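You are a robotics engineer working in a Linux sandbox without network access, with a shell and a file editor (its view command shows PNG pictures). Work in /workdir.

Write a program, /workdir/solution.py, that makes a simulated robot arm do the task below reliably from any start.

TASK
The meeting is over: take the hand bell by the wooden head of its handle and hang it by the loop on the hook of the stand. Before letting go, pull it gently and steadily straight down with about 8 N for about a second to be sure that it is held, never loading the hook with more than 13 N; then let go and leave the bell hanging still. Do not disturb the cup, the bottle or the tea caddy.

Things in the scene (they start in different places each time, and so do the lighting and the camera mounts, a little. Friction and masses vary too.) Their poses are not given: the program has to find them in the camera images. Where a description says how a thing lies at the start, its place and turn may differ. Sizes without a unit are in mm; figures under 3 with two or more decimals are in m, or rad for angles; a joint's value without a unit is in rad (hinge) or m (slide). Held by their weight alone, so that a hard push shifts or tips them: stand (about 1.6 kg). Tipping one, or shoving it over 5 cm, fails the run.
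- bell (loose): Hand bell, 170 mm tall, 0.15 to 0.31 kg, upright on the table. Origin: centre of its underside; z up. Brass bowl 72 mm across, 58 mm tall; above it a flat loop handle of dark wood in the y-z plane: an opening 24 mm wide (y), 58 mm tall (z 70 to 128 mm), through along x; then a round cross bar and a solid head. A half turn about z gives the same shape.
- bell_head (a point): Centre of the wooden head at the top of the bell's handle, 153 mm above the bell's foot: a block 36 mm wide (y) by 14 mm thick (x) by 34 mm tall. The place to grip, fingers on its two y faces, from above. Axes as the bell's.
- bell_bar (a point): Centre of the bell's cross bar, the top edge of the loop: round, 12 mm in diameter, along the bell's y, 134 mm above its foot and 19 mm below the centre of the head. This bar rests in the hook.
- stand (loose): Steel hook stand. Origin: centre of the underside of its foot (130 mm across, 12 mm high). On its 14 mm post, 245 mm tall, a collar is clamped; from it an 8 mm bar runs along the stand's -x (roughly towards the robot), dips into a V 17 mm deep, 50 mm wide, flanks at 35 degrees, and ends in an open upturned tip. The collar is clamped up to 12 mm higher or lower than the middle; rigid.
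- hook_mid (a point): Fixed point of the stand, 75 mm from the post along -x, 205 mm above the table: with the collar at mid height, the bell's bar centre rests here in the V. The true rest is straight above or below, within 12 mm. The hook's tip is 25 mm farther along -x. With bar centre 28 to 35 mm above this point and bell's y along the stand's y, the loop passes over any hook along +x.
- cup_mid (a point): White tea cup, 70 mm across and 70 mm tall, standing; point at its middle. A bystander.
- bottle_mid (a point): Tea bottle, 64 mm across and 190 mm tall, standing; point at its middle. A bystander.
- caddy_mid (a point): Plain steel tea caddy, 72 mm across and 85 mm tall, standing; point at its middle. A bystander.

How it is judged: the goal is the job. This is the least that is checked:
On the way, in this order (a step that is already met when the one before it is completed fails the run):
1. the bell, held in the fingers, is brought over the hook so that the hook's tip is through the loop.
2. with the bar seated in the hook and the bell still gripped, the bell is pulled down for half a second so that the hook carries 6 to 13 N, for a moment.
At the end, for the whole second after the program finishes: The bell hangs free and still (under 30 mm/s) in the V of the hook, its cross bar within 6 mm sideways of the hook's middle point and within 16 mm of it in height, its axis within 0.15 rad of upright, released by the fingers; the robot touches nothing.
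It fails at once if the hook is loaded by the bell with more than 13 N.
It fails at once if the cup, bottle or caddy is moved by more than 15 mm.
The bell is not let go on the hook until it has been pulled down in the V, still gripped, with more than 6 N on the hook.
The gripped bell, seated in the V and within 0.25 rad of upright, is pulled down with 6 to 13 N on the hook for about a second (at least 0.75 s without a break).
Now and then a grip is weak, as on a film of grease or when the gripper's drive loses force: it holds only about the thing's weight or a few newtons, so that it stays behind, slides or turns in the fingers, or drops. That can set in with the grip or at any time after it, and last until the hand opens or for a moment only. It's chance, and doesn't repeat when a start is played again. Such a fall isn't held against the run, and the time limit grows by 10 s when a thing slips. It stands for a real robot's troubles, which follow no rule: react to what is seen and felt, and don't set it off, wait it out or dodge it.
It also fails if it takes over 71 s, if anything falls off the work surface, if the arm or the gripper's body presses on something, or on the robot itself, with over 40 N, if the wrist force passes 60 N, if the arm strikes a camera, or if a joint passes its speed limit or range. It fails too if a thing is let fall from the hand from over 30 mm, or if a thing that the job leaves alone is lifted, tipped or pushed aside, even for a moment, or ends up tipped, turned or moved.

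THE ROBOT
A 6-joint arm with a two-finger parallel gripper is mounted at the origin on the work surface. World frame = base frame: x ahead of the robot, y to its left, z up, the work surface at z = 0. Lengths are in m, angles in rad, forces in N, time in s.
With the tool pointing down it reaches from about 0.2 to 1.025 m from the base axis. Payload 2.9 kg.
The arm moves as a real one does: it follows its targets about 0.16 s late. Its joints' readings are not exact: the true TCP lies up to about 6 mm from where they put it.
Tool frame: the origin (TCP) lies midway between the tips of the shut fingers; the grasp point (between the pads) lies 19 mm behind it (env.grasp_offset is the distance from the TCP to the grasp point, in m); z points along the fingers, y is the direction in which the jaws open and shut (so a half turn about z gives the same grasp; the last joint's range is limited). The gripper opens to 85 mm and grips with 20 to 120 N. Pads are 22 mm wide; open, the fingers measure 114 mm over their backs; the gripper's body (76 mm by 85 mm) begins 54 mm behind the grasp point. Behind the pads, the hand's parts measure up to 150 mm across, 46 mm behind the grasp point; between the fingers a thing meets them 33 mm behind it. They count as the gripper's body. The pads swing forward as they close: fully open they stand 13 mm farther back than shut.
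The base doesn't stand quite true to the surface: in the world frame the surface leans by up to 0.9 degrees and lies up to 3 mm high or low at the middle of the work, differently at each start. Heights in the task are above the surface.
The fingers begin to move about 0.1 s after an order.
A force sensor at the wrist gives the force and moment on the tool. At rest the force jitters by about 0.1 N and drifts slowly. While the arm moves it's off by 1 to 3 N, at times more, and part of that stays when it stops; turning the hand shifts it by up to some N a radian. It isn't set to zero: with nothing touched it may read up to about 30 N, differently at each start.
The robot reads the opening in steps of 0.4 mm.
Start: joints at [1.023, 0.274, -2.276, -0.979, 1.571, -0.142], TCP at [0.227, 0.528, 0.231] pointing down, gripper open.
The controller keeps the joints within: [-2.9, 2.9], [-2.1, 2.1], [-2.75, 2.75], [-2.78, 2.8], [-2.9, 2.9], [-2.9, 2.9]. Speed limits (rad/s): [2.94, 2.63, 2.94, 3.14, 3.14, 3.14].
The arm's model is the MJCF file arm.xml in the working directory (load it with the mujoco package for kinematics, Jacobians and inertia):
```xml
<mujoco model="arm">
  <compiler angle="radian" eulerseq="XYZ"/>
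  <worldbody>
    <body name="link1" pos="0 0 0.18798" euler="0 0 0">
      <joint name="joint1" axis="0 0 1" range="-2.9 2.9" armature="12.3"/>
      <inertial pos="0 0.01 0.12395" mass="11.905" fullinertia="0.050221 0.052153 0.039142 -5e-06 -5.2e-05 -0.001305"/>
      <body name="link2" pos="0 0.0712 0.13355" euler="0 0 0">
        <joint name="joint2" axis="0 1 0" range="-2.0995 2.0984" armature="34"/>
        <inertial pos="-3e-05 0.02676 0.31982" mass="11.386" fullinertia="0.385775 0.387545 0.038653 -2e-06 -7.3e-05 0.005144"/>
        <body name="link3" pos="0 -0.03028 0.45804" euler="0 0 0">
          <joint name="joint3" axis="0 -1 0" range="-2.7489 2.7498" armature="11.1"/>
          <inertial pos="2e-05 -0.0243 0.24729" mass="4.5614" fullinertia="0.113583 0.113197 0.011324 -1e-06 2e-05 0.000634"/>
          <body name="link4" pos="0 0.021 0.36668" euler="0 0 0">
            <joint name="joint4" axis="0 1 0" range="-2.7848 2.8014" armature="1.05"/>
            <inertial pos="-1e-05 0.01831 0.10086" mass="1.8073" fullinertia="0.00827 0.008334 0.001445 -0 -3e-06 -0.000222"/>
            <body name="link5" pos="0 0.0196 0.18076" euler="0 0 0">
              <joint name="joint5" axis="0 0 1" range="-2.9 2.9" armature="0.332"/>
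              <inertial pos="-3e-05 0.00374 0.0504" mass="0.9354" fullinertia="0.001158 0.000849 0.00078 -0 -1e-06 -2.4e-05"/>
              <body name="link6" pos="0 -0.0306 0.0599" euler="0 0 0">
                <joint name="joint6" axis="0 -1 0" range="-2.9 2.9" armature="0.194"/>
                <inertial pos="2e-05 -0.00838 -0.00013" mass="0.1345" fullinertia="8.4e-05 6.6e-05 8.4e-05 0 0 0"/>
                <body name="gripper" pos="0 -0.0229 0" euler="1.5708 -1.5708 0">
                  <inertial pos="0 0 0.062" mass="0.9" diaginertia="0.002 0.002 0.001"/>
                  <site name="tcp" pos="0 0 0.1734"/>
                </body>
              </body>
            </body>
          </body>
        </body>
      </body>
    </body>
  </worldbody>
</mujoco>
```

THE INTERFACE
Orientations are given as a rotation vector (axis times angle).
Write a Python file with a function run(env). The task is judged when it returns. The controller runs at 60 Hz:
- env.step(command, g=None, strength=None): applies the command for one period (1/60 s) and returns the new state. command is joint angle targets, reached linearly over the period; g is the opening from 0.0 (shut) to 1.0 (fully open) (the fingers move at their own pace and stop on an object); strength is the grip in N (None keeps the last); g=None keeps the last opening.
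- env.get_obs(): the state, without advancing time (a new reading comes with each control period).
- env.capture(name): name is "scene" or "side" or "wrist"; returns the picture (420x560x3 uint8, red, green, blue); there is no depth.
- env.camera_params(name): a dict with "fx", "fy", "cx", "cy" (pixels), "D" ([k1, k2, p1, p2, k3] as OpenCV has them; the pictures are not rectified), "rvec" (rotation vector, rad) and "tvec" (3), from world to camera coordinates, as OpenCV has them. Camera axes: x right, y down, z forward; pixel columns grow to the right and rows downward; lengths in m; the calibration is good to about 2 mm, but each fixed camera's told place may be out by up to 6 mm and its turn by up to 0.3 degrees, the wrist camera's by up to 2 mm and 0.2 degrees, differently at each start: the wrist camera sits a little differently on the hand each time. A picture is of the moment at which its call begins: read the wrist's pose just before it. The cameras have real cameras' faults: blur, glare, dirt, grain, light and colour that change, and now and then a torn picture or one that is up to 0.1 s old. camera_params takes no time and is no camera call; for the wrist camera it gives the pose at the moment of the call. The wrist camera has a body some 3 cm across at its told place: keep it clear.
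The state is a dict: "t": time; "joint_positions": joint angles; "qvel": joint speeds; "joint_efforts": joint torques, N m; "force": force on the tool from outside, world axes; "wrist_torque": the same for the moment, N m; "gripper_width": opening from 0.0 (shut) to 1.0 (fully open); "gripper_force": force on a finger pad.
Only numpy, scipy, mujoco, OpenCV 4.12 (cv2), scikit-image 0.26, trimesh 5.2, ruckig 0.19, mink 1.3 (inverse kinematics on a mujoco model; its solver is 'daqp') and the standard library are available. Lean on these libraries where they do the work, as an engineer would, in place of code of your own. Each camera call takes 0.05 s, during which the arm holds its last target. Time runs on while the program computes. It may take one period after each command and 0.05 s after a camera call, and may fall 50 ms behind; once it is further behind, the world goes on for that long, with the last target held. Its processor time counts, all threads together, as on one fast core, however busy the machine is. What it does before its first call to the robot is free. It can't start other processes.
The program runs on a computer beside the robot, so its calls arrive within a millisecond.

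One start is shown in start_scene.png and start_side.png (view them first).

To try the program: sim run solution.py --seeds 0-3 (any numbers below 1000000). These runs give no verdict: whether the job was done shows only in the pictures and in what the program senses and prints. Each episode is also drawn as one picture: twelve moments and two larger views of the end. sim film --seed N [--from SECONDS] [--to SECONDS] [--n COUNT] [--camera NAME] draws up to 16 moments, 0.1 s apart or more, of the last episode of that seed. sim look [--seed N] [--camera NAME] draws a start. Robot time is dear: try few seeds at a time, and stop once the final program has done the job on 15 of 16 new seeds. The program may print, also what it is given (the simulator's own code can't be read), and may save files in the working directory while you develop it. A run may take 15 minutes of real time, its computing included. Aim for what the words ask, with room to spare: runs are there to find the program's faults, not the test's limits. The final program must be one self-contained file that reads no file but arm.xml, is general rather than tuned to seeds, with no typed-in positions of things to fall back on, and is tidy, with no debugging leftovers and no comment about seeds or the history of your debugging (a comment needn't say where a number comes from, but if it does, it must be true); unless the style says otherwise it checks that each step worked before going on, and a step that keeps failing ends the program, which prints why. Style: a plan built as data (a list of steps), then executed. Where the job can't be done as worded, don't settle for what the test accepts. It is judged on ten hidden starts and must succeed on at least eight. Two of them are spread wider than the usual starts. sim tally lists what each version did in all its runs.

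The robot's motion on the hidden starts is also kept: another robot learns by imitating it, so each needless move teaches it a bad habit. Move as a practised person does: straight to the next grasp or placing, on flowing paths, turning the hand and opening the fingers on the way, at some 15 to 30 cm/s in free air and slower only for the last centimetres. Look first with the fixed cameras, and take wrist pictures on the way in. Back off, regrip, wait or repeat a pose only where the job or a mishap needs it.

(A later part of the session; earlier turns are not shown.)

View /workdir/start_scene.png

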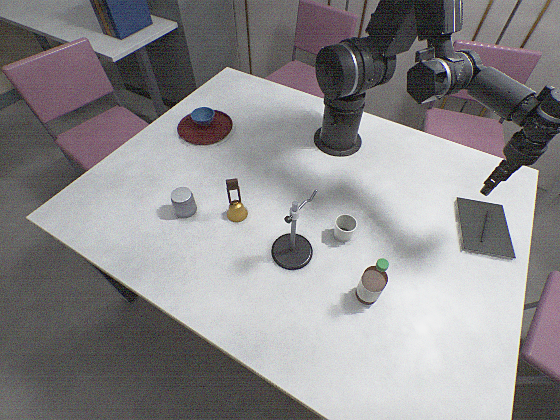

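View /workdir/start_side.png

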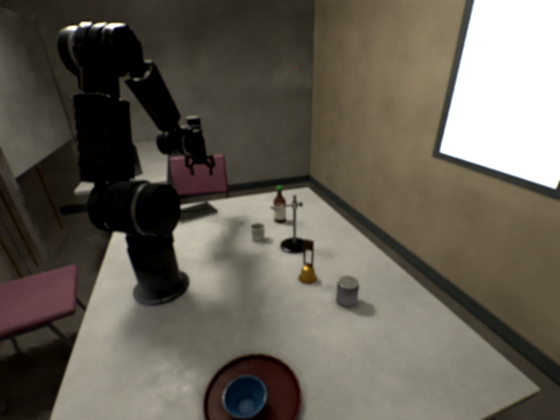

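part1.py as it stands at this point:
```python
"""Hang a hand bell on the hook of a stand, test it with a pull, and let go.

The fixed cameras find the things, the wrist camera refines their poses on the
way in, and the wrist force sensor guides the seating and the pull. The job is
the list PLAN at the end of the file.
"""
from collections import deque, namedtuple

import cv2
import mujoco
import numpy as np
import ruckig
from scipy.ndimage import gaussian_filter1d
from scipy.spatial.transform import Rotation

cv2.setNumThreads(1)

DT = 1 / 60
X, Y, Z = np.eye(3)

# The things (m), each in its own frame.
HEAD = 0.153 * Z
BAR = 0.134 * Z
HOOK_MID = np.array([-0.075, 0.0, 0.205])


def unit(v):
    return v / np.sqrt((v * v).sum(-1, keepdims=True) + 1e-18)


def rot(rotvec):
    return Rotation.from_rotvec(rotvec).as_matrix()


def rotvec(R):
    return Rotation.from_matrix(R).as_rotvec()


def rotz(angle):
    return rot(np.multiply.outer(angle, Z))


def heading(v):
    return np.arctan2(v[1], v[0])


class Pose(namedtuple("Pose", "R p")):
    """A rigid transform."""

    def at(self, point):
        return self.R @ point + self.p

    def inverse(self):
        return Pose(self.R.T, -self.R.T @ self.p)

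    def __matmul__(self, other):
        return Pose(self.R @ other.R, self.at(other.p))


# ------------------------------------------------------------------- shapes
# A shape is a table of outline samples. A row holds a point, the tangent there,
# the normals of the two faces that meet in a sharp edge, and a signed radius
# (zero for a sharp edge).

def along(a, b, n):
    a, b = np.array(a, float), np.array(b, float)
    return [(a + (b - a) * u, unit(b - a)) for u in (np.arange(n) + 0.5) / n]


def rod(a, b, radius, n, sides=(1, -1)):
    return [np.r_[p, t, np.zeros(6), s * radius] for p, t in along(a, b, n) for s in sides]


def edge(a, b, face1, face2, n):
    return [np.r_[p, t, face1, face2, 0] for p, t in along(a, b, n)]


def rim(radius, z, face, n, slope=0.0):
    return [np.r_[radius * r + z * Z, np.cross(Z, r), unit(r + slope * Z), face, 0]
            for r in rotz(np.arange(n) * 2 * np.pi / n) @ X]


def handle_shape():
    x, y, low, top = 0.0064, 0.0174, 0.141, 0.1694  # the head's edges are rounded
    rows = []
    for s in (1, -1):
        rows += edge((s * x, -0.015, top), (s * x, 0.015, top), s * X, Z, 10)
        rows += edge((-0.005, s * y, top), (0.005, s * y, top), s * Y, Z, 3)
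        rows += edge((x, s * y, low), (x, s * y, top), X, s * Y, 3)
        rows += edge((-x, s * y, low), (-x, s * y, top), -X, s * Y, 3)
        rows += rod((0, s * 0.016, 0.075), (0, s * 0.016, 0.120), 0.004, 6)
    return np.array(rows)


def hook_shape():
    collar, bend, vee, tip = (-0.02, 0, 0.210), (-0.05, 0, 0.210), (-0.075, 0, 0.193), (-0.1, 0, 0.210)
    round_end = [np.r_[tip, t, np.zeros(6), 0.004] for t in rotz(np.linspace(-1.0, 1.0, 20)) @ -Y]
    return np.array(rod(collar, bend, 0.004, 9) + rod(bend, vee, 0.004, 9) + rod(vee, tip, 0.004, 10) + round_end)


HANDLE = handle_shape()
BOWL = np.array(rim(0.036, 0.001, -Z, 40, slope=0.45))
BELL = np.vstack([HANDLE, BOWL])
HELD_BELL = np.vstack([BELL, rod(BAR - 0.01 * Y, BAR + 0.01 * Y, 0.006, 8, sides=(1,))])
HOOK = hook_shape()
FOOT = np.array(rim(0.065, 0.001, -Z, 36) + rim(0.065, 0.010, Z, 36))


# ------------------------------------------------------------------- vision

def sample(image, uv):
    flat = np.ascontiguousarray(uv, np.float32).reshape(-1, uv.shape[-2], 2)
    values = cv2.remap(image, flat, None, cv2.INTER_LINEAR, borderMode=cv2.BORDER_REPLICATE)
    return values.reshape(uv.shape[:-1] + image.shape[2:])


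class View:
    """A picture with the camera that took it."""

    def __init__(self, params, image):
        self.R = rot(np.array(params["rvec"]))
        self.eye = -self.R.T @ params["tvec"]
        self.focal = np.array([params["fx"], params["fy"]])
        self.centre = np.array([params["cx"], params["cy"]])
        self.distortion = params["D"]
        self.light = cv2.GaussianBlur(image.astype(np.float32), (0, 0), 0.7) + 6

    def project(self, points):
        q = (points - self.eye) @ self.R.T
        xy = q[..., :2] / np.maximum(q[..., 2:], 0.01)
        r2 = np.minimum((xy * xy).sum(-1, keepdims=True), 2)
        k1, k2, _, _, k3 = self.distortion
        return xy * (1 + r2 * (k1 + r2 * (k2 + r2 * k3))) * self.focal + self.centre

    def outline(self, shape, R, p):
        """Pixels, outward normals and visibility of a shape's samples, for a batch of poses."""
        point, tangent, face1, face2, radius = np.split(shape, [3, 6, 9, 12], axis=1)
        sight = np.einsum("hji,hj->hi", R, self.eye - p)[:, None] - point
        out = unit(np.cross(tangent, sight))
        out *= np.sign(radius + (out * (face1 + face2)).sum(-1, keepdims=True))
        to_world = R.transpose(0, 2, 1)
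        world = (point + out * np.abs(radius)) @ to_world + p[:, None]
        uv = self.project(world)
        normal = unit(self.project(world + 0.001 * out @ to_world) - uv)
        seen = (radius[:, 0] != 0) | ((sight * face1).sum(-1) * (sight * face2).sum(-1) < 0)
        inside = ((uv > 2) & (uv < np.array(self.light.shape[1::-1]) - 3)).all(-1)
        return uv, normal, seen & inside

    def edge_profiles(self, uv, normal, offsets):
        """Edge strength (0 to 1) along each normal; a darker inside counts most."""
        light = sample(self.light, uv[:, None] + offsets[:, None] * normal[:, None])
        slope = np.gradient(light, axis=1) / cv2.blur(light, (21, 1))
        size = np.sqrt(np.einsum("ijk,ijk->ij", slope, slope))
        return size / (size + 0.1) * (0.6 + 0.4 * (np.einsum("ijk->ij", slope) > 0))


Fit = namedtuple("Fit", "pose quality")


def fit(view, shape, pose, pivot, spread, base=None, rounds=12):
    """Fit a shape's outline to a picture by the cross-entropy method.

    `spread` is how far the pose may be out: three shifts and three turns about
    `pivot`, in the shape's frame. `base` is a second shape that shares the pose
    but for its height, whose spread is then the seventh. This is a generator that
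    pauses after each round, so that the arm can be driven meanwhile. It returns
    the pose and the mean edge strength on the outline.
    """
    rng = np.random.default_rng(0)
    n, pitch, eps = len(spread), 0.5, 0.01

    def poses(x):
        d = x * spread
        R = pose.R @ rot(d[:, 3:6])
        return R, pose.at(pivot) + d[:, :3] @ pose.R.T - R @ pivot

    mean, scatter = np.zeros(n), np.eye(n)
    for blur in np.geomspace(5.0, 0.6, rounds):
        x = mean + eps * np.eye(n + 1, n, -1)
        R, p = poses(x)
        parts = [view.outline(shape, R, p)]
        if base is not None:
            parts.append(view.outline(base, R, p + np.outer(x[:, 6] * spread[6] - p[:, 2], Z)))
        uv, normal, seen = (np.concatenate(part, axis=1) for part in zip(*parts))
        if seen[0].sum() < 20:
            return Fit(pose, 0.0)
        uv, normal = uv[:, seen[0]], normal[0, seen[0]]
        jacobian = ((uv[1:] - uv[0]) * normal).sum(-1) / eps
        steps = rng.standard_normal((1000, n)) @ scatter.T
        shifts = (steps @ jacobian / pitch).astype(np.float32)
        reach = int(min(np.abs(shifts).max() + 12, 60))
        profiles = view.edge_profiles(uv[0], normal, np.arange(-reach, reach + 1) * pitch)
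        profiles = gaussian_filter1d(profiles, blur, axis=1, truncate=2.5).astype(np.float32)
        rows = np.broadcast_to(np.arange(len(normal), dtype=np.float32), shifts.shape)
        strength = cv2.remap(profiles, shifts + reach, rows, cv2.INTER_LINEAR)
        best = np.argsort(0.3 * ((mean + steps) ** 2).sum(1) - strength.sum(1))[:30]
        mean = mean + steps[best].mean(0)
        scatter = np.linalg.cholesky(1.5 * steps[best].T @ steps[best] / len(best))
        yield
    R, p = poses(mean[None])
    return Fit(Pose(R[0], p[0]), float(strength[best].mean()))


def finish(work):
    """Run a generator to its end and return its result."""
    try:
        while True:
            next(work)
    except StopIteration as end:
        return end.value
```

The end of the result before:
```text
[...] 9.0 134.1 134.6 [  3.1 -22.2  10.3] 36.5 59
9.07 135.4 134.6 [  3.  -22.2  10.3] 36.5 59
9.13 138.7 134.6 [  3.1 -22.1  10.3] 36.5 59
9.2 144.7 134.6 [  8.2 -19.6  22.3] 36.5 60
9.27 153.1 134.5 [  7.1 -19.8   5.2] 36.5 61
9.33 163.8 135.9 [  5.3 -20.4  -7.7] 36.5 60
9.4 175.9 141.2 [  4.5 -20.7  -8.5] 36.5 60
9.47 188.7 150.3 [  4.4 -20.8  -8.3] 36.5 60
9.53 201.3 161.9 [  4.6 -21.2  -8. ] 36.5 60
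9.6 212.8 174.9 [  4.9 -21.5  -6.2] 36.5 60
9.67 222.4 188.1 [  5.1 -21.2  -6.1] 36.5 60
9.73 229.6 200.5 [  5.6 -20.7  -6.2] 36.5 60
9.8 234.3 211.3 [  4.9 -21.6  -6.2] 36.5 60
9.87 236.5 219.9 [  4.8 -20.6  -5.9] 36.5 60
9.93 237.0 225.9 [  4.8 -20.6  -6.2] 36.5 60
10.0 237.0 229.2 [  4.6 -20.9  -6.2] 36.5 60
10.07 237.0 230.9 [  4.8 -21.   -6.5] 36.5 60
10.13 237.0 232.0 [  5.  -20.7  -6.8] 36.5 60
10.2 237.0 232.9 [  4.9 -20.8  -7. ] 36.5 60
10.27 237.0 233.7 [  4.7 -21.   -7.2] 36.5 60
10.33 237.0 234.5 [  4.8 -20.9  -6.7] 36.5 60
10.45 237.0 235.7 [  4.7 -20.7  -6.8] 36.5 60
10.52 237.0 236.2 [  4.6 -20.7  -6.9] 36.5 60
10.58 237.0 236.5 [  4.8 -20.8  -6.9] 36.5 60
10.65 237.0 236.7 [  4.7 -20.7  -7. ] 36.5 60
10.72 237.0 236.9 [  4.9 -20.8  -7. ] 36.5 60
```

```bash
cd /workdir; python - <<'E'
s=open('part1.py').read()
a=s.index('def fit(');b=s.index('def finish')
s=s[:a]+'''def fit(views, shape, pose, pivot, shift, turn, rounds=10):
    """Fit a shape's outline to pictures by the cross-entropy method.

    `shift` and `turn` say how far `pose` may be out, along and about the shape's
    axes through `pivot`. This is a generator that pauses often, so that the arm can
    be driven meanwhile. It returns the pose and the outline's mean edge strength.
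    """
    rng = np.random.default_rng(0)
    spread, pitch, eps = np.r_[shift, turn], 0.5, 0.01

    def poses(x):
        d = x * spread
        R = pose.R @ rot(d[:, 3:])
        return R, pose.at(pivot) + d[:, :3] @ pose.R.T - R @ pivot

    mean, scatter = np.zeros(6), np.eye(6)
    for blur in np.geomspace(5.0, 0.7, rounds):
        steps = rng.standard_normal((1000, 6)) @ scatter.T
        nudged = poses(mean + eps * np.eye(7, 6, -1))
        strengths = []
        for view in views:
            uv, normal, seen = view.outline(shape, *nudged)
            if seen[0].sum() < 10:
                continue
            uv, normal = uv[:, seen[0]], normal[0, seen[0]]
            jacobian = ((uv[1:] - uv[0]) * normal).sum(-1) / eps
            columns = (steps @ jacobian / pitch).astype(np.float32)
            rows = np.broadcast_to(np.arange(len(normal), dtype=np.float32), columns.shape)
            reach = int(min(np.abs(columns).max() + 12, 60))
            profiles = view.edge_profiles(uv[0], normal, np.arange(-reach, reach + 1) * pitch)
            profiles = gaussian_filter1d(profiles, blur, axis=1, truncate=2.5).astype(np.float32)
            strengths.append(cv2.remap(profiles, columns + reach, rows, cv2.INTER_LINEAR))
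            yield
        if not strengths:
            return Fit(pose, 0.0)
        strength = np.hstack(strengths)
        best = np.argsort(0.3 * ((mean + steps) ** 2).sum(1) - strength.sum(1))[:30]
        mean = mean + steps[best].mean(0)
        scatter = np.linalg.cholesky(1.2 * steps[best].T @ steps[best] / len(best))
    R, p = poses(mean[None])
    return Fit(Pose(R[0], p[0]), float(strength[best].mean()))


'''
s=s.replace("FOOT = np.array(rim(0.065, 0.001, -Z, 36) + rim(0.065, 0.010, Z, 36))","FOOT = np.array(rim(0.065, 0.001, -Z, 60) + rim(0.065, 0.010, Z, 60))")
s+='''CELL = 0.004
GRID = np.stack(np.meshgrid(np.arange(0.15, 0.95, CELL), np.arange(-0.6, 0.6, CELL), indexing="ij"), -1)


def plan_view(view, z):
    """Log brightness on the level plane z, white-balanced on the table."""
    level = np.log(sample(view.light, view.project(np.dstack([GRID, np.full(GRID.shape[:2], z)]))))
    return level - np.median(level[20:140:4, 60:240:4], axis=(0, 1))


def peak(votes):
    cell = np.unravel_index(votes.argmax(), votes.shape)
    return np.r_[GRID[cell], 0.0], votes[cell]


def brass(r, g, b):
    return np.clip(np.minimum((g - b - 0.1) / 0.25, (r - g + 0.05) / 0.1), 0, 1)


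def green(r, g, b):
    return np.clip((g - np.maximum(r, b) - 0.05) / 0.15, 0, 1)


def find_colour(views, colour, z, size):
    """The place under a patch of colour at height z on which the views agree."""
    return peak(np.mean([np.sqrt(cv2.GaussianBlur(colour(*cv2.split(plan_view(view, z))), (0, 0), size / CELL))
                         for view in views], axis=0))


def find_foot(views):
    """The place of a dark-edged disc as wide as the stand's foot."""
    dx, dy = np.mgrid[-20:21, -20:21] * CELL
    r = np.hypot(dx, dy) + 1e-9
    ring = np.exp(-0.5 * ((r - 0.066) / 0.003) ** 2)
    ring /= ring.sum()
    votes = []
    for view in views:
        gx, gy = np.gradient(plan_view(view, 0.006).mean(-1))
        size = np.hypot(gx, gy) + 0.05
        votes.append(cv2.filter2D(gx / size, -1, ring * dx / r) + cv2.filter2D(gy / size, -1, ring * dy / r))
    return peak(np.mean(votes, axis=0))


def best_match(views, shape, R, p):
    """Of a batch of poses, the one whose outline is darkest inside; a view may be two pixels out."""
    total = 0
    for view in views:
        grey = np.log(view.light @ np.ones(3, np.float32))
        uv, normal, seen = view.outline(shape, R, p)
        scores = []
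        for offset in np.mgrid[-2:3, -2:3].reshape(2, -1).T:
            contrast = sample(grey, uv + offset + normal) - sample(grey, uv + offset - normal)
            scores.append((np.tanh(contrast / 0.4) * seen).sum(-1) / (seen.sum(-1) + 1) - 0.004 * offset @ offset)
        total = total + np.max(scores, axis=0) / len(views)
    best = total.argmax()
    return Fit(Pose(R[best], p[best]), total[best])
'''
open('part1.py','w').write(s)
E
cat > part2.py <<'E'


# ------------------------------------------------------------------- the arm

DOWN = np.diag([1.0, -1.0, -1.0])
FAST = 0.28  # m/s in free air


class Failed(Exception):
    """A step did not work; `resume` names the step to go on from."""

    def __init__(self, why, resume=None):
        super().__init__(why)
        self.resume = resume


def hand_pose(place):
    """A place is x, y, z of the TCP, the hand's heading and its pitch from straight down."""
    return Pose(Rotation.from_euler("ZY", place[3:]).as_matrix() @ DOWN, place[:3])


class Stroke:
    """A straight, jerk-limited move. Strokes that overlap add up to a rounded path."""

    def __init__(self, delta, speed):
        self.delta, self.clock, self.done = delta, 0.0, 0.0
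        self.length = max(np.linalg.norm(delta[:3]), 0.2 * np.abs(delta[3:]).max(), 1e-6)
        task = ruckig.InputParameter(1)
        task.target_position = [self.length]
        task.max_velocity, task.max_acceleration, task.max_jerk = [speed], [0.7], [5.0]
        self.profile = ruckig.Trajectory(1)
        ruckig.Ruckig(1).calculate(task, self.profile)

    def advance(self):
        self.clock = min(self.clock + DT, self.profile.duration)
        before, self.done = self.done, self.profile.at_time(self.clock)[0][0]
        return self.delta * (self.done - before) / self.length


class Arm:
    def __init__(self, env):
        self.model = mujoco.MjModel.from_xml_path("arm.xml")
        self.data = mujoco.MjData(self.model)
        self.env, self.obs = env, env.get_obs()
        self.q = np.array(self.obs["joint_positions"])
        hand = self.hand()
        self.place = np.r_[hand.p, heading(hand.R[:, 0]), 0.0]
        self.goal, self.strokes = self.place, []
        self.opening = self.strength = None
        self.forces = deque([self.obs["force"]], maxlen=60)

    def forward(self, q):
        self.data.qpos[:] = q
        mujoco.mj_kinematics(self.model, self.data)
        return Pose(self.data.site_xmat[0].reshape(3, 3).copy(), self.data.site_xpos[0].copy())

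    def jacobian(self, q):
        self.forward(q)
        mujoco.mj_comPos(self.model, self.data)
        J = np.zeros((6, 6))
        mujoco.mj_jacSite(self.model, self.data, J[:3], J[3:], 0)
        return J

    def solve(self, place, q):
        """Joint angles for a place close to that of q."""
        want = hand_pose(place)
        for _ in range(2):
            now, J = self.forward(q), self.jacobian(q)
            error = np.r_[want.p - now.p, rotvec(want.R @ now.R.T)]
            q = q + np.linalg.solve(J.T @ J + 1e-6 * np.eye(6), J.T @ error)
        return q

    def hand(self):
        return self.forward(self.obs["joint_positions"])

    def force(self, periods):
        return np.mean(list(self.forces)[-periods:], axis=0)

    def gap(self):
        return self.obs["gripper_width"] * 0.085

    def fingers(self, gap, strength=None):
        self.opening, self.strength = gap / 0.085, strength

    def tick(self):
        self.place = self.place + sum(stroke.advance() for stroke in self.strokes)
        self.strokes = [s for s in self.strokes if s.clock < s.profile.duration]
        self.q = self.solve(self.place, self.q)
        self.obs = self.env.step(self.q, self.opening, self.strength)
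        self.forces.append(self.obs["force"])

    def start(self, goal, speed=FAST):
        """Add a stroke from the last goal to a new one."""
        self.strokes.append(Stroke(goal - self.goal, speed))
        self.goal = goal

    def halt(self):
        self.goal, self.strokes = self.place, []

    def run(self, within=0.0):
        """Drive until no more than `within` of the way is left."""
        while self.strokes and sum(s.length - s.done for s in self.strokes) >= within:
            self.tick()

    def move(self, goal, speed=FAST, within=0.0):
        self.start(goal, speed)
        self.run(within)

    def wait(self, seconds):
        for _ in range(round(seconds / DT)):
            self.tick()

    def meanwhile(self, work):
        """Keep the arm going while a generator computes, and return its result."""
        last = time.thread_time()
        try:
            while True:
                next(work)
                if time.thread_time() - last > 0.6 * DT:
                    self.tick()
                    last = time.thread_time()
        except StopIteration as end:
            return end.value

    def look(self, camera):
        params = self.env.camera_params(camera)
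        hand = self.forward(self.env.get_obs()["joint_positions"])
        view = View(params, self.env.capture(camera))
        view.hand = hand
        return view
E
sed -i 's/^from collections/import time\nfrom collections/' part1.py
cat > exp.py <<'E'
def P(*a): print(*[np.round(x,2) if not isinstance(x,str) else x for x in a])
def up(h): return np.r_[0,0,h,0,0]
def run(env):
    arm=Arm(env)
    V=[arm.look('scene'),arm.look('side')]
    b,_=find_colour(V,brass,.025,.015);f,_=find_foot(V)
    yaws=np.radians(np.arange(-60,120,5));bell=best_match(V,HANDLE,rotz(yaws),np.tile(b,(len(yaws),1))).pose
    yaws,zs=[a.ravel() for a in np.meshgrid(heading(f)+np.arange(-1.3,1.3,.035),np.linspace(-.012,.012,5))]
    stand=best_match(V,HOOK[:-20:3],rotz(yaws),f+np.outer(zs,Z)).pose
    arm.fingers(.062,20)
    arm.move(np.r_[b[:2],.27,heading(bell.R[:,0]),0],within=.04)
    arm.move(np.r_[b[:2],.185,heading(bell.R[:,0]),0],.1,within=.06)
    for i in range(2):
        v=arm.look('wrist');r=arm.meanwhile(fit([v],BELL,bell,HEAD,[.006,.006,.004],[.015,.015,.15]));bell=r.pose;P(arm.obs['t'],v.hand.p*1e3,bell.at(HEAD)*1e3,r.quality)
    arm.move(np.r_[bell.at(HEAD)-.021*Z,heading(bell.R[:,0]),0],.1);arm.wait(.1)
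    f0=arm.force(5);arm.fingers(0,20);arm.wait(.45);arm.fingers(0,80)
    arm.move(arm.goal+up(.115),within=.035)
    yaw=heading(stand.R[:,0])
    arm.move(np.r_[stand.at(HOOK_MID+[-.12,0,.035]),yaw,0],within=.02)
    arm.start(np.r_[stand.at(HOOK_MID+[-.05,0,.03]),yaw,0],.06)
    W=[];F=[]
    for w in(.055,.035,.015):
        arm.run(w);W.append(arm.look('wrist'));r=arm.meanwhile(fit(W[-1:],FOOT,Pose(stand.R,f),0*Z,[.007,.007,.005],[0,0,0],6));F.append(r.pose.p);P(arm.obs['t'],stand.inverse().at(W[-1].hand.p)*1e3,r.pose.p*1e3,r.quality)
    foot=np.median(F,0)
    for v,p in zip(W,F):
        d=foot-p;s=unit(p-v.eye);v.eye=v.eye+d-s*(s@d)
    P('coarse',stand.at(HOOK_MID)*1e3)
    r=arm.meanwhile(fit(W,HOOK,Pose(stand.R,foot+stand.p[2]*Z),.2*Z,[.003,.003,.007],[0,0,.06]));stand=r.pose;P(arm.obs['t'],'hook',stand.at(HOOK_MID)*1e3,r.quality)
    v=W[-1];r=arm.meanwhile(fit([v],HELD_BELL,v.hand@Pose(DOWN,BAR),BAR,[.003,.002,.004],[.015,.04,.06]));held=v.hand.inverse()@r.pose;P(arm.obs['t'],'held',held.at(BAR)*1e3,r.quality)
    yaw=heading(stand.R[:,0])
    seat=np.r_[stand.at(HOOK_MID)-rotz(yaw)@DOWN@held.at(BAR),yaw,0]
    arm.move(seat+up(.027),.08,within=.008)
    arm.move(seat+up(.007),.05);arm.wait(.3);arm.look('wrist')
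    base=arm.force(10);P('weight',base-f0)
    def show():
        P(arm.obs['t'],stand.R.T@(arm.place-seat)[:3]*1e3,stand.R.T@(arm.hand().p-seat[:3])*1e3,stand.R.T@(arm.force(1)-base),(arm.q-arm.obs['joint_positions'])[1:4]*1e3)
    load=lambda:(arm.force(1)-base)[2]
    def hold(n):
        for i in range(n):
            arm.tick()
            if i%4==0:show()
    arm.start(seat-up(.01),.004);i=0
    while load()<1 and arm.strokes:
        arm.tick();i+=1
        if i%12==0:show()
    arm.halt();print('contact');hold(60)
    arm.start(arm.goal-up(.004),.001)
    while load()<7 and arm.strokes: hold(4)
    arm.halt();print('hold');hold(60);arm.look('wrist')
    arm.start(arm.goal+up(.004),.002);print('ease')
    while load()>3 and arm.strokes: hold(4)
    arm.halt();arm.fingers(.062);print('open');hold(24)
    arm.move(arm.goal+up(.07),.15)
    for i in range(20):
        v=arm.look('wrist');t=arm.obs['t'];r=arm.meanwhile(fit([v],BELL,Pose(stand.R,stand.at(HOOK_MID)-BAR),BAR,[.003]*3,[.05,.05,.1]));P(t,stand.inverse().at(r.pose.at(BAR))*1e3,stand.inverse().at(r.pose.p)*1e3,r.quality)
E
cat > rec.py <<'E'

_run=run
def run(env):
    import pickle
    class E:
        grasp_offset=env.grasp_offset
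        def __init__(s): s.L=[];s.P=[]
        def get_obs(s): return env.get_obs()
        def camera_params(s,n): return env.camera_params(n)
        def step(s,q,g=None,strength=None):
            if 'FAULT' in globals(): g,strength=FAULT(s,g,strength)
            o=env.step(q,g,strength);s.L.append((np.array(q),o));return o
        def capture(s,n):
            c=env.camera_params(n);o=env.get_obs();im=env.capture(n);s.P.append((n,c,im,o));return im
    e=E();np.set_printoptions(suppress=True,linewidth=200)
    try:_run(e)
    finally:
        tag='%05d'%(abs(env.camera_params('scene')['tvec'][0])*1e7%1e5);print('tag',tag)
        pickle.dump((e.L,e.P),open('data/r_%s.pkl'%tag,'wb'))
E
cat part1.py part2.py exp.py rec.py > dev.py; sim run dev.py --seeds 1-2
```

```text
seed 1: ran (19.7 s)
  peaks (forces smoothed over 0.04 s; joint_speed as a share of its limit): {'wrist_N': 40.75, 'joint_speed': 0.38}
  printed:
    3.5 [ 433.77 -217.14  261.65] [ 434.67 -229.62  154.68] 0.56
    3.57 [ 436.05 -221.3   257.29] [ 434.28 -229.49  154.43] 0.57
    7.32 [-193.8    -3.84  237.66] [666.91 160.19  -2.71] 0.78
    7.7 [-168.97   -0.81  238.6 ] [666.34 160.05  -3.29] 0.78
    8.08 [-149.     -0.01  236.86] [666.04 159.89  -3.1 ] 0.75
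    coarse [594.24 134.19 199.  ]
    8.18 hook [595.91 133.21 201.33] 0.51
    8.2 held [ 1.32 -1.12 -2.08] 0.61
    weight [-0.45  0.03 -1.6 ]
    10.02 [0.   0.   6.31] [ 0.5  -0.18  7.39] [ 0.    0.1  -0.11] [ 1.48 -1.4  -1.76]
    10.22 [0.   0.   5.51] [-0.02 -0.02  6.87] [ 0.05 -0.21  0.12] [ 2.91 -0.15 -1.93]
    10.42 [0.   0.   4.71] [-0.04 -0.02  5.24] [-0.02 -0.02 -0.13] [ 1.33 -0.49 -2.02]
    10.62 [0.   0.   3.91] [-0.03 -0.06  4.48] [ 0.22 -0.02 -0.07] [ 1.37 -0.49 -1.96]
    10.82 [0.   0.   3.11] [ 0.01 -0.03  3.77] [ 0.01  0.07 -0.04] [ 1.5  -0.5  -1.93]
    11.02 [0.   0.   2.31] [-0.04 -0.03  2.88] [ 0.02 -0.04  0.  ] [ 1.4  -0.45 -1.95]
    11.22 [0.   0.   1.51] [ 0.03 -0.02  2.19] [0.36 0.   0.79] [ 1.5  -0.5  -1.84]
    contact
    11.27 [0.   0.   1.38] [ 0.08 -0.05  2.03] [ 0.46 -0.09  1.11] [ 1.33 -0.51 -1.53]
    11.33 [0.   0.   1.38] [ 0.16 -0.1   1.86] [0.73 0.04 1.94] [ 0.76 -0.44 -0.68]
    11.4 [0.   0.   1.38] [ 0.21 -0.09  1.74] [ 0.74 -0.04  2.97] [ 0.36 -0.37 -0.1 ]
    11.47 [0.   0.   1.38] [ 0.23 -0.09  1.66] [ 0.73 -0.04  3.47] [ 0.16 -0.35  0.15]
    11.53 [0.   0.   1.38] [ 0.22 -0.07  1.66] [ 0.8  -0.1   3.66] [ 0.17 -0.3   0.22]
    11.6 [0.   0.   1.38] [ 0.2  -0.09  1.64] [ 1.03 -0.03  3.82] [ 0.16 -0.25  0.25]
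    11.67 [0.   0.   1.38] [ 0.21 -0.1   1.64] [ 1.15 -0.23  3.83] [ 0.13 -0.26  0.3 ]
    11.73 [0.   0.   1.38] [ 0.18 -0.07  1.65] [ 1.4  -0.24  3.92] [ 0.2  -0.19  0.28]
    11.8 [0.   0.   1.38] [ 0.16 -0.07  1.6 ] [ 1.43 -0.27  4.04] [ 0.14 -0.14  0.32]
    11.87 [0.   0.   1.38] [ 0.16 -0.1   1.61] [ 1.63 -0.27  4.09] [ 0.16 -0.17  0.27]
    11.93 [0.   0.   1.38] [ 0.16 -0.07  1.62] [ 1.76 -0.37  4.21] [ 0.17 -0.15  0.29]
    12.0 [0.   0.   1.38] [ 0.13 -0.06  1.57] [ 1.84 -0.5   4.17] [ 0.14 -0.13  0.23]
    12.07 [0.   0.   1.38] [ 0.12 -0.07  1.56] [ 1.89 -0.51  4.27] [ 0.12 -0.11  0.26]
    12.13 [0.   0.   1.38] [ 0.12 -0.08  1.57] [ 1.9  -0.4   4.31] [ 0.14 -0.09  0.29]
    12.2 [0.   0.   1.38] [ 0.11 -0.06  1.56] [ 2.1  -0.35  4.26] [ 0.14 -0.06  0.31]
    12.27 [0.   0.   1.38] [ 0.11 -0.07  1.58] [ 2.11 -0.42  4.29] [ 0.17 -0.06  0.28]
    12.33 [0.   0.   1.31] [ 0.1  -0.06  1.54] [ 2.2  -0.52  4.43] [ 0.27 -0.11  0.09]
    12.4 [0.   0.   1.24] [ 0.11 -0.07  1.58] [ 2.29 -0.55  4.5 ] [ 0.48 -0.16 -0.12]
    12.47 [0.   0.   1.18] [ 0.09 -0.09  1.57] [ 2.47 -0.51  4.66] [ 0.65 -0.19 -0.33]
    12.53 [0.   0.   1.11] [ 0.08 -0.05  1.55] [ 2.58 -0.56  4.65] [ 0.81 -0.2  -0.54]
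    12.6 [0.   0.   1.04] [ 0.06 -0.06  1.52] [ 2.71 -0.58  4.93] [ 0.92 -0.25 -0.76]
    12.67 [0.   0.   0.98] [ 0.03 -0.06  1.38] [ 2.47 -0.6   7.74] [ 0.84 -0.26 -0.91]
    hold
    12.73 [0.   0.   0.93] [ 0.18 -0.08  1.2 ] [ 0.52 -0.03 10.09] [ 0.25 -0.3  -0.  ]
    12.8 [0.   0.   0.93] [ 0.24 -0.09  1.04] [ 0.07  0.21 12.18] [-0.22 -0.32  0.46]
    12.87 [0.   0.   0.93] [ 0.27 -0.1   1.01] [ 0.03  0.27 12.07] [-0.35 -0.32  0.65]
    12.93 [0.   0.   0.93] [ 0.27 -0.11  1.01] [ 0.07  0.34 11.91] [-0.37 -0.33  0.67]
    13.0 [0.   0.   0.93] [ 0.28 -0.1   1.03] [ 0.06  0.22 11.85] [-0.35 -0.33  0.69]
    13.07 [0.   0.   0.93] [ 0.28 -0.12  1.02] [ 0.07  0.23 11.83] [-0.36 -0.33  0.71]
    13.13 [0.   0.   0.93] [ 0.28 -0.12  1.01] [ 0.03  0.21 11.85] [-0.38 -0.34  0.67]
    13.2 [0.   0.   0.93] [ 0.27 -0.1   1.  ] [ 0.02  0.21 11.73] [-0.36 -0.32  0.67]
    13.27 [0.   0.   0.93] [ 0.28 -0.13  1.03] [ 0.14  0.34 11.63] [-0.35 -0.33  0.72]
    13.33 [0.   0.   0.93] [ 0.25 -0.09  1.  ] [ 0.09  0.31 11.64] [-0.35 -0.29  0.67]
    13.4 [0.   0.   0.93] [ 0.26 -0.1   0.99] [ 0.11  0.26 11.62] [-0.38 -0.32  0.66]
    13.47 [0.   0.   0.93] [ 0.28 -0.09  1.02] [ 0.19  0.24 11.58] [-0.35 -0.33  0.7 ]
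    13.53 [0.   0.   0.93] [ 0.24 -0.12  0.99] [ 0.13  0.29 11.58] [-0.35 -0.29  0.64]
    13.6 [0.   0.   0.93] [ 0.28 -0.11  1.02] [ 0.17  0.28 11.49] [-0.35 -0.33  0.68]
    13.67 [0.   0.   0.93] [ 0.28 -0.11  1.01] [ 0.22  0.24 11.44] [-0.38 -0.32  0.71]
    ease
    13.78 [0.   0.   0.93] [ 0.28 -0.1   1.02] [ 0.16  0.29 11.31] [-0.35 -0.35  0.65]
    13.85 [0.   0.   1.05] [ 0.26 -0.12  1.01] [ 0.17  0.29 11.23] [-0.65 -0.19  1.12]
    13.92 [0.   0.   1.19] [ 0.26 -0.1   1.01] [ 0.22  0.32 11.27] [-0.95 -0.08  1.53]
    13.98 [0.   0.   1.32] [ 0.24 -0.11  0.99] [ 0.22  0.28 11.26] [-1.27  0.04  1.87]
    14.05 [0.   0.   1.45] [ 0.26 -0.09  1.01] [ 0.29  0.3  11.12] [-1.57  0.13  2.33]
    14.12 [0.   0.   1.59] [ 0.26 -0.12  1.  ] [ 0.22  0.2  11.08] [-1.92  0.22  2.77]
    14.18 [0.   0.   1.72] [ 0.25 -0.12  0.98] [ 0.29  0.18 11.14] [-2.24  0.33  3.13]
    14.25 [0.   0.   1.85] [ 0.28 -0.08  1.02] [ 0.25  0.3  11.05] [-2.54  0.39  3.59]
    14.32 [0.   0.   1.99] [ 0.27 -0.13  1.  ] [ 0.17  0.23 10.94] [-2.87  0.52  4.03]
    14.38 [0.   0.   2.12] [ 0.28 -0.12  1.02] [ 0.21  0.22 10.92] [-3.16  0.59  4.42]
    14.45 [0.   0.   2.25] [ 0.26 -0.1   1.01] [ 0.15  0.27 10.94] [-3.46  0.74  4.82]
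    14.52 [0.   0.   2.39] [ 0.26 -0.1   1.  ] [ 0.26  0.28 10.86] [-3.79  0.86  5.27]
    14.58 [0.   0.   2.52] [ 0.27 -0.11  1.  ] [ 0.2   0.29 10.78] [-4.12  0.92  5.64]
    14.65 [0.   0.   2.65] [ 0.26 -0.11  1.  ] [ 0.27  0.14 10.81] [-4.41  1.06  6.08]
    14.72 [0.   0.   2.79] [ 0.24 -0.12  0.97] [ 0.28  0.21 10.74] [-4.76  1.18  6.51]
    14.78 [0.   0.   2.92] [ 0.25 -0.1   0.98] [ 0.31  0.21 10.76] [-5.06  1.29  6.91]
    14.85 [0.   0.   3.05] [ 0.29 -0.08  1.01] [ 0.3   0.27 10.69] [-5.37  1.33  7.36]
    14.92 [0.   0.   3.19] [ 0.28 -0.12  1.02] [ 0.37  0.29 10.61] [-5.67  1.45  7.78]
    14.98 [0.   0.   3.32] [ 0.24 -0.11  0.98] [ 0.44  0.31 10.59] [-5.99  1.61  8.14]
    15.05 [0.   0.   3.45] [ 0.26 -0.09  1.02] [ 0.34  0.35 10.5 ] [-6.26  1.7   8.6 ]
    15.12 [0.   0.   3.59] [ 0.27 -0.12  1.01] [ 0.33  0.31 10.48] [-6.6   1.79  9.01]
    15.18 [0.   0.   3.72] [ 0.27 -0.12  1.01] [ 0.4   0.21 10.44] [-6.92  1.91  9.48]
    15.25 [0.   0.   3.85] [ 0.22 -0.09  0.95] [ 1.57  0.04 11.33] [-7.23  1.97  9.58]
    15.32 [0.   0.   3.99] [ 0.13 -0.07  0.84] [ 2.35 -0.24 12.8 ] [-7.53  2.07  9.52]
    15.38 [0.   0.   4.12] [ 0.12 -0.06  0.85] [ 2.46 -0.56 13.66] [-7.79  2.13  9.77]
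    15.45 [0.   0.   4.25] [ 0.03 -0.05  0.74] [ 2.53 -0.68 14.51] [-8.14  2.26  9.86]
    15.52 [0.   0.   4.39] [-0.03 -0.04  0.68] [ 2.69 -0.72 15.38] [-8.45  2.38 10.02]
    15.58 [0.   0.   4.52] [-0.07 -0.02  0.63] [ 2.51 -0.99 16.23] [-8.75  2.44 10.13]
    15.65 [0.   0.   4.65] [-0.13 -0.01  0.57] [ 2.57 -0.97 17.01] [-9.05  2.54 10.25]
    15.72 [0.   0.   4.79] [-0.21  0.03  0.47] [ 2.62 -1.06 17.94] [-9.39  2.69 10.42]
    15.78 [0.   0.   4.92] [-0.26  0.03  0.43] [ 2.45 -1.12 18.83] [-9.67  2.77 10.55]
    open
    15.85 [0.   0.   4.93] [-0.29  0.06  0.39] [ 2.48 -1.19 19.95] [-9.68  2.74 10.31]
    15.92 [0.   0.   4.93] [-0.35  0.05  0.35] [ 2.47 -1.22 20.44] [-9.66  2.76 10.11]
    15.98 [0.   0.   4.93] [-0.83  0.2  -0.21] [-0.68  0.05  1.35] [-9.79  2.99  8.53]
    16.05 [0.   0.   4.93] [-1.33  0.33 -0.74] [-0.11 -0.08  2.27] [-9.77  2.96  6.19]
    16.12 [0.   0.   4.93] [-1.66  0.43 -1.11] [-0.15 -0.23  2.24] [-9.79  3.01  4.81]
    16.18 [0.   0.   4.93] [-1.85  0.48 -0.92] [-0.14  0.08  1.98] [-8.94  2.99  3.42]
    17.07 [-75.25   0.23 204.54] [-76.1   -1.64  70.56] 0.58
    17.13 [-75.29   0.21 204.58] [-76.15  -1.22  70.59] 0.58
    17.2 [-75.46   0.13 203.95] [-76.08  -0.64  69.96] 0.58
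    17.27 [-75.43   0.16 203.96] [-76.08   0.12  69.96] 0.57
    17.33 [-75.51  -0.05 203.57] [-75.95   0.6   69.57] 0.56
    17.4 [-75.59  -0.08 203.45] [-76.09   0.75  69.45] 0.56
    17.47 [-75.5    0.1  203.67] [-76.03   0.34  69.67] 0.56
    17.53 [-75.24   0.21 204.52] [-76.08  -0.22  70.52] 0.58
    17.6 [-75.38   0.18 204.09] [-76.04  -0.71  70.09] 0.59
    17.67 [-75.41   0.17 204.19] [-76.21  -0.94  70.2 ] 0.58
    17.73 [-75.39   0.19 204.07] [-75.98  -1.    70.08] 0.58
    17.8 [-75.35   0.18 204.26] [-76.15  -0.81  70.27] 0.58
    17.87 [-75.4    0.15 204.07] [-76.09  -0.54  70.07] 0.58
    17.93 [-75.31   0.18 204.4 ] [-76.14  -0.21  70.4 ] 0.58
    18.0 [-75.36   0.21 204.2 ] [-76.04  -0.11  70.2 ] 0.57
    18.07 [-75.35   0.2  204.28] [-76.12  -0.12  70.28] 0.58
    18.13 [-75.38   0.2  204.21] [-76.1   -0.2   70.21] 0.57
    18.2 [-75.4    0.2  204.17] [-76.08  -0.26  70.18] 0.58
    18.27 [-75.4    0.22 204.04] [-75.96  -0.43  70.04] 0.58
    18.33 [-75.33   0.22 204.29] [-76.1  -0.4  70.3] 0.58
    tag 77265
seed 2: ran (19.1 s)
  peaks (forces smoothed over 0.04 s; joint_speed as a share of its limit): {'wrist_N': 34.0, 'joint_speed': 0.47}
  printed:
    3.22 [ 454.14 -129.87  261.13] [ 454.99 -150.01  155.57] 0.49
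    3.28 [ 457.09 -133.95  256.59] [ 455.32 -150.14  156.36] 0.48
    6.75 [-191.02   -6.6   236.82] [664.05  44.47  -0.23] 0.72
    7.13 [-169.91    1.27  238.31] [663.87  44.51  -0.64] 0.75
    7.52 [-148.79    0.35  237.21] [663.56  44.47  -0.78] 0.71
    coarse [590.75  71.42 211.  ]
    7.62 hook [589.3   66.97 210.16] 0.51
    7.63 held [-0.97  0.46  2.52] 0.53
    weight [ 0.25  0.03 -2.33]
    9.45 [-0.   -0.    6.31] [0.49 0.27 7.41] [-0.03  0.05  0.  ] [ 1.45 -1.51 -1.73]
    9.65 [-0.   -0.    5.51] [-0.08  0.08  6.85] [ 0.06 -0.1   0.32] [ 2.94 -0.21 -2.02]
    9.85 [-0.   -0.    4.71] [-0.04  0.07  5.3 ] [-0.05  0.09  0.06] [ 1.39 -0.6  -2.05]
    10.05 [-0.   -0.    3.91] [-0.06  0.08  4.49] [0.   0.04 0.21] [ 1.41 -0.54 -2.02]
    10.25 [-0.   -0.    3.11] [-0.05  0.1   3.74] [ 0.06 -0.13 -0.01] [ 1.48 -0.54 -2.  ]
    10.45 [-0.   -0.    2.31] [ 0.11 -0.26  2.91] [-0.01  0.03 -0.  ] [ 1.44 -0.57 -2.04]
    10.65 [-0.   -0.    1.51] [ 0.26 -0.28  2.25] [0.48 0.05 1.19] [ 1.49 -0.68 -1.8 ]
    contact
    10.67 [-0.   -0.    1.51] [ 0.25 -0.28  2.17] [0.57 0.1  1.3 ] [ 1.33 -0.6  -1.59]
    10.73 [-0.   -0.    1.51] [ 0.33 -0.26  2.02] [0.77 0.11 2.22] [ 0.78 -0.49 -0.67]
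    10.8 [-0.   -0.    1.51] [ 0.37 -0.25  1.89] [ 1.09 -0.01  3.06] [ 0.38 -0.37 -0.07]
    10.87 [-0.   -0.    1.51] [ 0.41 -0.24  1.83] [ 1.24 -0.04  3.28] [ 0.17 -0.38  0.22]
    10.93 [-0.   -0.    1.51] [ 0.41 -0.26  1.81] [ 1.37 -0.    3.43] [ 0.14 -0.36  0.24]
    11.0 [-0.   -0.    1.51] [ 0.38 -0.26  1.78] [1.67 0.1  3.63] [ 0.12 -0.3   0.26]
    11.07 [-0.   -0.    1.51] [ 0.35 -0.26  1.76] [1.83 0.05 3.83] [ 0.12 -0.24  0.3 ]
    11.13 [-0.   -0.    1.51] [ 0.33 -0.26  1.75] [2.11 0.14 3.88] [ 0.14 -0.22  0.25]
    11.2 [-0.   -0.    1.51] [ 0.33 -0.28  1.75] [2.16 0.29 4.11] [ 0.16 -0.19  0.25]
    11.27 [-0.   -0.    1.51] [ 0.33 -0.28  1.74] [2.34 0.17 4.12] [ 0.12 -0.2   0.28]
    11.33 [-0.   -0.    1.51] [ 0.31 -0.27  1.75] [2.34 0.33 4.14] [ 0.17 -0.16  0.29]
    11.4 [-0.   -0.    1.51] [ 0.32 -0.29  1.74] [2.6  0.32 4.27] [ 0.15 -0.17  0.27]
    11.47 [-0.   -0.    1.51] [ 0.28 -0.27  1.71] [2.57 0.27 4.29] [ 0.14 -0.11  0.29]
    11.53 [-0.   -0.    1.51] [ 0.3  -0.29  1.72] [2.66 0.31 4.34] [ 0.15 -0.11  0.3 ]
    11.6 [-0.   -0.    1.51] [ 0.27 -0.27  1.71] [2.67 0.33 4.45] [ 0.13 -0.09  0.31]
    11.67 [-0.   -0.    1.51] [ 0.28 -0.3   1.7 ] [2.73 0.32 4.5 ] [ 0.15 -0.09  0.28]
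    11.73 [-0.   -0.    1.44] [ 0.28 -0.28  1.72] [2.84 0.3  4.49] [ 0.33 -0.15  0.09]
    11.8 [-0.   -0.    1.38] [ 0.24 -0.27  1.69] [2.76 0.45 4.59] [ 0.47 -0.17 -0.16]
    11.87 [-0.   -0.    1.31] [ 0.24 -0.29  1.68] [3.06 0.5  4.73] [ 0.63 -0.2  -0.37]
    11.93 [-0.   -0.    1.24] [ 0.22 -0.3   1.68] [3.18 0.55 4.91] [ 0.81 -0.22 -0.58]
    12.0 [-0.   -0.    1.18] [ 0.18 -0.29  1.63] [3.31 0.57 5.11] [ 0.93 -0.22 -0.78]
    12.07 [-0.   -0.    1.11] [ 0.19 -0.32  1.57] [3.29 0.63 6.38] [ 0.98 -0.28 -0.97]
    hold
    12.13 [-0.   -0.    1.06] [ 0.33 -0.3   1.39] [ 2.55 -0.05  7.92] [ 0.39 -0.32 -0.18]
    12.2 [-0.   -0.    1.06] [ 0.37 -0.25  1.17] [ 2.25 -0.33 10.66] [-0.19 -0.32  0.38]
    12.27 [-0.   -0.    1.06] [ 0.42 -0.23  1.11] [ 2.03 -0.49 11.41] [-0.44 -0.34  0.64]
    12.33 [-0.   -0.    1.06] [ 0.44 -0.24  1.13] [ 1.96 -0.47 11.08] [-0.42 -0.35  0.69]
    12.4 [-0.   -0.    1.06] [ 0.43 -0.24  1.1 ] [ 1.99 -0.49 11.08] [-0.46 -0.33  0.68]
    12.47 [-0.   -0.    1.06] [ 0.46 -0.24  1.14] [ 1.96 -0.55 10.98] [-0.43 -0.37  0.7 ]
    12.53 [-0.   -0.    1.06] [ 0.43 -0.25  1.11] [ 1.92 -0.53 10.94] [-0.46 -0.32  0.73]
    12.6 [-0.   -0.    1.06] [ 0.45 -0.25  1.13] [ 1.95 -0.54 10.85] [-0.43 -0.36  0.69]
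    12.67 [-0.   -0.    1.06] [ 0.43 -0.26  1.11] [ 1.9  -0.55 10.81] [-0.43 -0.32  0.7 ]
    12.73 [-0.   -0.    1.06] [ 0.46 -0.25  1.14] [ 1.93 -0.52 10.78] [-0.43 -0.36  0.71]
    12.8 [-0.   -0.    1.06] [ 0.47 -0.26  1.12] [ 2.04 -0.39 10.75] [-0.46 -0.37  0.73]
    12.87 [-0.   -0.    1.06] [ 0.44 -0.23  1.13] [ 1.94 -0.42 10.87] [-0.44 -0.34  0.74]
    12.93 [-0.   -0.    1.06] [ 0.45 -0.26  1.13] [ 1.96 -0.57 10.68] [-0.43 -0.33  0.73]
    13.0 [-0.   -0.    1.06] [ 0.44 -0.24  1.13] [ 2.11 -0.5  10.65] [-0.42 -0.34  0.7 ]
    13.07 [-0.   -0.    1.06] [ 0.41 -0.24  1.07] [ 2.04 -0.49 10.55] [-0.49 -0.31  0.7 ]
    ease
    13.18 [-0.   -0.    1.06] [ 0.46 -0.26  1.13] [ 2.01 -0.47 10.51] [-0.45 -0.35  0.73]
    13.25 [-0.   -0.    1.19] [ 0.41 -0.24  1.09] [ 1.94 -0.45 10.65] [-0.76 -0.19  1.12]
    13.32 [-0.   -0.    1.32] [ 0.41 -0.22  1.09] [ 2.08 -0.45 10.49] [-1.09 -0.08  1.57]
    13.38 [-0.   -0.    1.45] [ 0.42 -0.24  1.1 ] [ 2.02 -0.52 10.46] [-1.39  0.05  2.  ]
    13.45 [-0.   -0.    1.59] [ 0.42 -0.26  1.1 ] [ 1.99 -0.52 10.41] [-1.69  0.15  2.4 ]
    13.52 [-0.   -0.    1.72] [ 0.43 -0.26  1.1 ] [ 2.08 -0.47 10.36] [-2.02  0.27  2.85]
    13.58 [-0.   -0.    1.85] [ 0.41 -0.24  1.09] [ 2.07 -0.53 10.34] [-2.35  0.41  3.29]
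    13.65 [-0.   -0.    1.99] [ 0.43 -0.24  1.11] [ 2.06 -0.44 10.33] [-2.65  0.51  3.75]
    13.72 [-0.   -0.    2.12] [ 0.42 -0.24  1.09] [ 2.18 -0.48 10.32] [-2.97  0.66  4.19]
    13.78 [-0.   -0.    2.25] [ 0.42 -0.25  1.09] [ 2.15 -0.42 10.19] [-3.3   0.78  4.63]
    13.85 [-0.   -0.    2.39] [ 0.43 -0.25  1.08] [ 2.07 -0.54 10.23] [-3.63  0.87  5.03]
    13.92 [-0.   -0.    2.52] [ 0.44 -0.25  1.12] [ 2.14 -0.39 10.15] [-3.9   0.99  5.51]
    13.98 [-0.   -0.    2.65] [ 0.45 -0.26  1.11] [ 2.13 -0.47 10.05] [-4.23  1.1   5.95]
    14.05 [-0.   -0.    2.79] [ 0.41 -0.24  1.09] [ 2.24 -0.4  10.16] [-4.54  1.29  6.38]
    14.12 [-0.   -0.    2.92] [ 0.44 -0.27  1.1 ] [ 2.12 -0.44  9.99] [-4.87  1.36  6.8 ]
    14.18 [-0.   -0.    3.05] [ 0.41 -0.24  1.09] [ 2.11 -0.44  9.95] [-5.17  1.52  7.25]
    14.25 [-0.   -0.    3.19] [ 0.43 -0.24  1.1 ] [ 2.22 -0.41  9.96] [-5.5   1.6   7.67]
    14.32 [-0.   -0.    3.32] [ 0.43 -0.25  1.1 ] [ 2.15 -0.36 10.  ] [-5.8   1.74  8.11]
    14.38 [-0.   -0.    3.45] [ 0.44 -0.24  1.13] [ 2.16 -0.44  9.92] [-6.09  1.84  8.56]
    14.45 [-0.   -0.    3.59] [ 0.44 -0.25  1.1 ] [ 2.21 -0.4   9.83] [-6.46  1.96  8.99]
    14.52 [-0.   -0.    3.72] [ 0.42 -0.25  1.08] [ 2.2  -0.42  9.76] [-6.77  2.12  9.42]
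    14.58 [-0.   -0.    3.85] [ 0.41 -0.25  1.08] [ 2.32 -0.27 10.21] [-7.05  2.22  9.74]
    14.65 [-0.   -0.    3.99] [ 0.25 -0.27  0.93] [ 2.71  0.21 12.75] [-7.34  2.32  9.46]
    14.72 [-0.   -0.    4.12] [ 0.19 -0.31  0.85] [ 2.84  0.37 13.27] [-7.66  2.47  9.63]
    14.78 [-0.   -0.    4.25] [ 0.16 -0.33  0.8 ] [ 2.66  0.47 14.27] [-7.98  2.53  9.74]
    14.85 [-0.   -0.    4.39] [ 0.11 -0.33  0.77] [ 2.63  0.55 15.01] [-8.26  2.64  9.92]
    14.92 [-0.   -0.    4.52] [ 0.01 -0.34  0.63] [ 2.59  0.55 15.76] [-8.64  2.78 10.01]
    14.98 [-0.   -0.    4.65] [-0.03 -0.38  0.61] [ 2.59  0.66 16.8 ] [-8.91  2.89 10.19]
    15.05 [-0.   -0.    4.79] [-0.08 -0.39  0.55] [ 2.57  0.87 17.81] [-9.21  2.98 10.31]
    15.12 [-0.   -0.    4.92] [-0.15 -0.39  0.49] [ 2.32  0.94 18.86] [-9.52  3.1  10.46]
    15.18 [-0.   -0.    5.05] [-0.2  -0.4   0.43] [ 2.28  1.1  19.82] [-9.8   3.2  10.58]
    open
    15.25 [-0.   -0.    5.06] [-0.25 -0.44  0.35] [ 2.2   1.05 20.65] [-9.86  3.2  10.34]
    15.32 [-0.   -0.    5.06] [-0.29 -0.45  0.32] [ 2.18  1.11 21.41] [-9.83  3.19 10.11]
    15.38 [-0.   -0.    5.06] [-0.82 -0.62 -0.28] [-0.22  0.18  3.17] [-9.92  3.45  8.32]
    15.45 [-0.   -0.    5.06] [-1.32 -0.77 -0.83] [-0.02  0.05  3.16] [-9.93  3.45  6.05]
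    15.52 [-0.   -0.    5.06] [-1.62 -0.86 -1.14] [-0.04  0.05  2.92] [-9.9   3.42  4.58]
    15.58 [-0.   -0.    5.06] [-1.79 -0.91 -0.72] [-0.11  0.17  2.9 ] [-8.65  3.46  3.33]
    16.47 [-74.8   -0.91 204.48] [-74.17   3.49  70.55] 0.55
    16.53 [-74.83  -0.89 204.42] [-74.2    2.71  70.47] 0.55
    16.6 [-74.94  -0.78 204.24] [-74.21   1.6   70.26] 0.57
    16.67 [-74.89  -0.72 204.42] [-74.36   0.54  70.43] 0.52
    16.73 [-74.98  -0.66 204.3 ] [-74.44  -0.12  70.3 ] 0.53
    16.8 [-75.04  -0.63 204.34] [-74.51  -0.09  70.34] 0.53
    16.87 [-74.95  -0.72 204.43] [-74.53   0.43  70.44] 0.53
    16.93 [-74.99  -0.77 204.2 ] [-74.57   1.3   70.22] 0.57
    17.0 [-74.96  -0.82 204.3 ] [-74.45   2.12  70.33] 0.56
    17.07 [-74.93  -0.83 204.32] [-74.36   2.71  70.36] 0.56
    17.13 [-74.89  -0.83 204.39] [-74.35   2.67  70.43] 0.56
    17.2 [-74.92  -0.83 204.39] [-74.39   2.2   70.43] 0.56
    17.27 [-75.03  -0.78 204.14] [-74.39   1.5   70.16] 0.57
    17.33 [-75.02  -0.72 204.12] [-74.37   0.87  70.14] 0.57
    17.4 [-75.    -0.68 204.09] [-74.39   0.57  70.1 ] 0.57
    17.47 [-75.01  -0.74 204.07] [-74.31   0.59  70.07] 0.57
    17.53 [-74.96  -0.68 204.15] [-74.48   0.91  70.16] 0.57
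    17.6 [-74.85  -0.81 204.49] [-74.52   1.32  70.51] 0.56
    17.67 [-74.78  -0.86 204.55] [-74.41   1.71  70.58] 0.55
    17.73 [-74.84  -0.85 204.44] [-74.4    1.95  70.47] 0.55
    tag 86313
seed 1 drawn, picture: /workdir/pics/film_19_1.png
seed 2 drawn, picture: /workdir/pics/film_19_2.png
2 run
```

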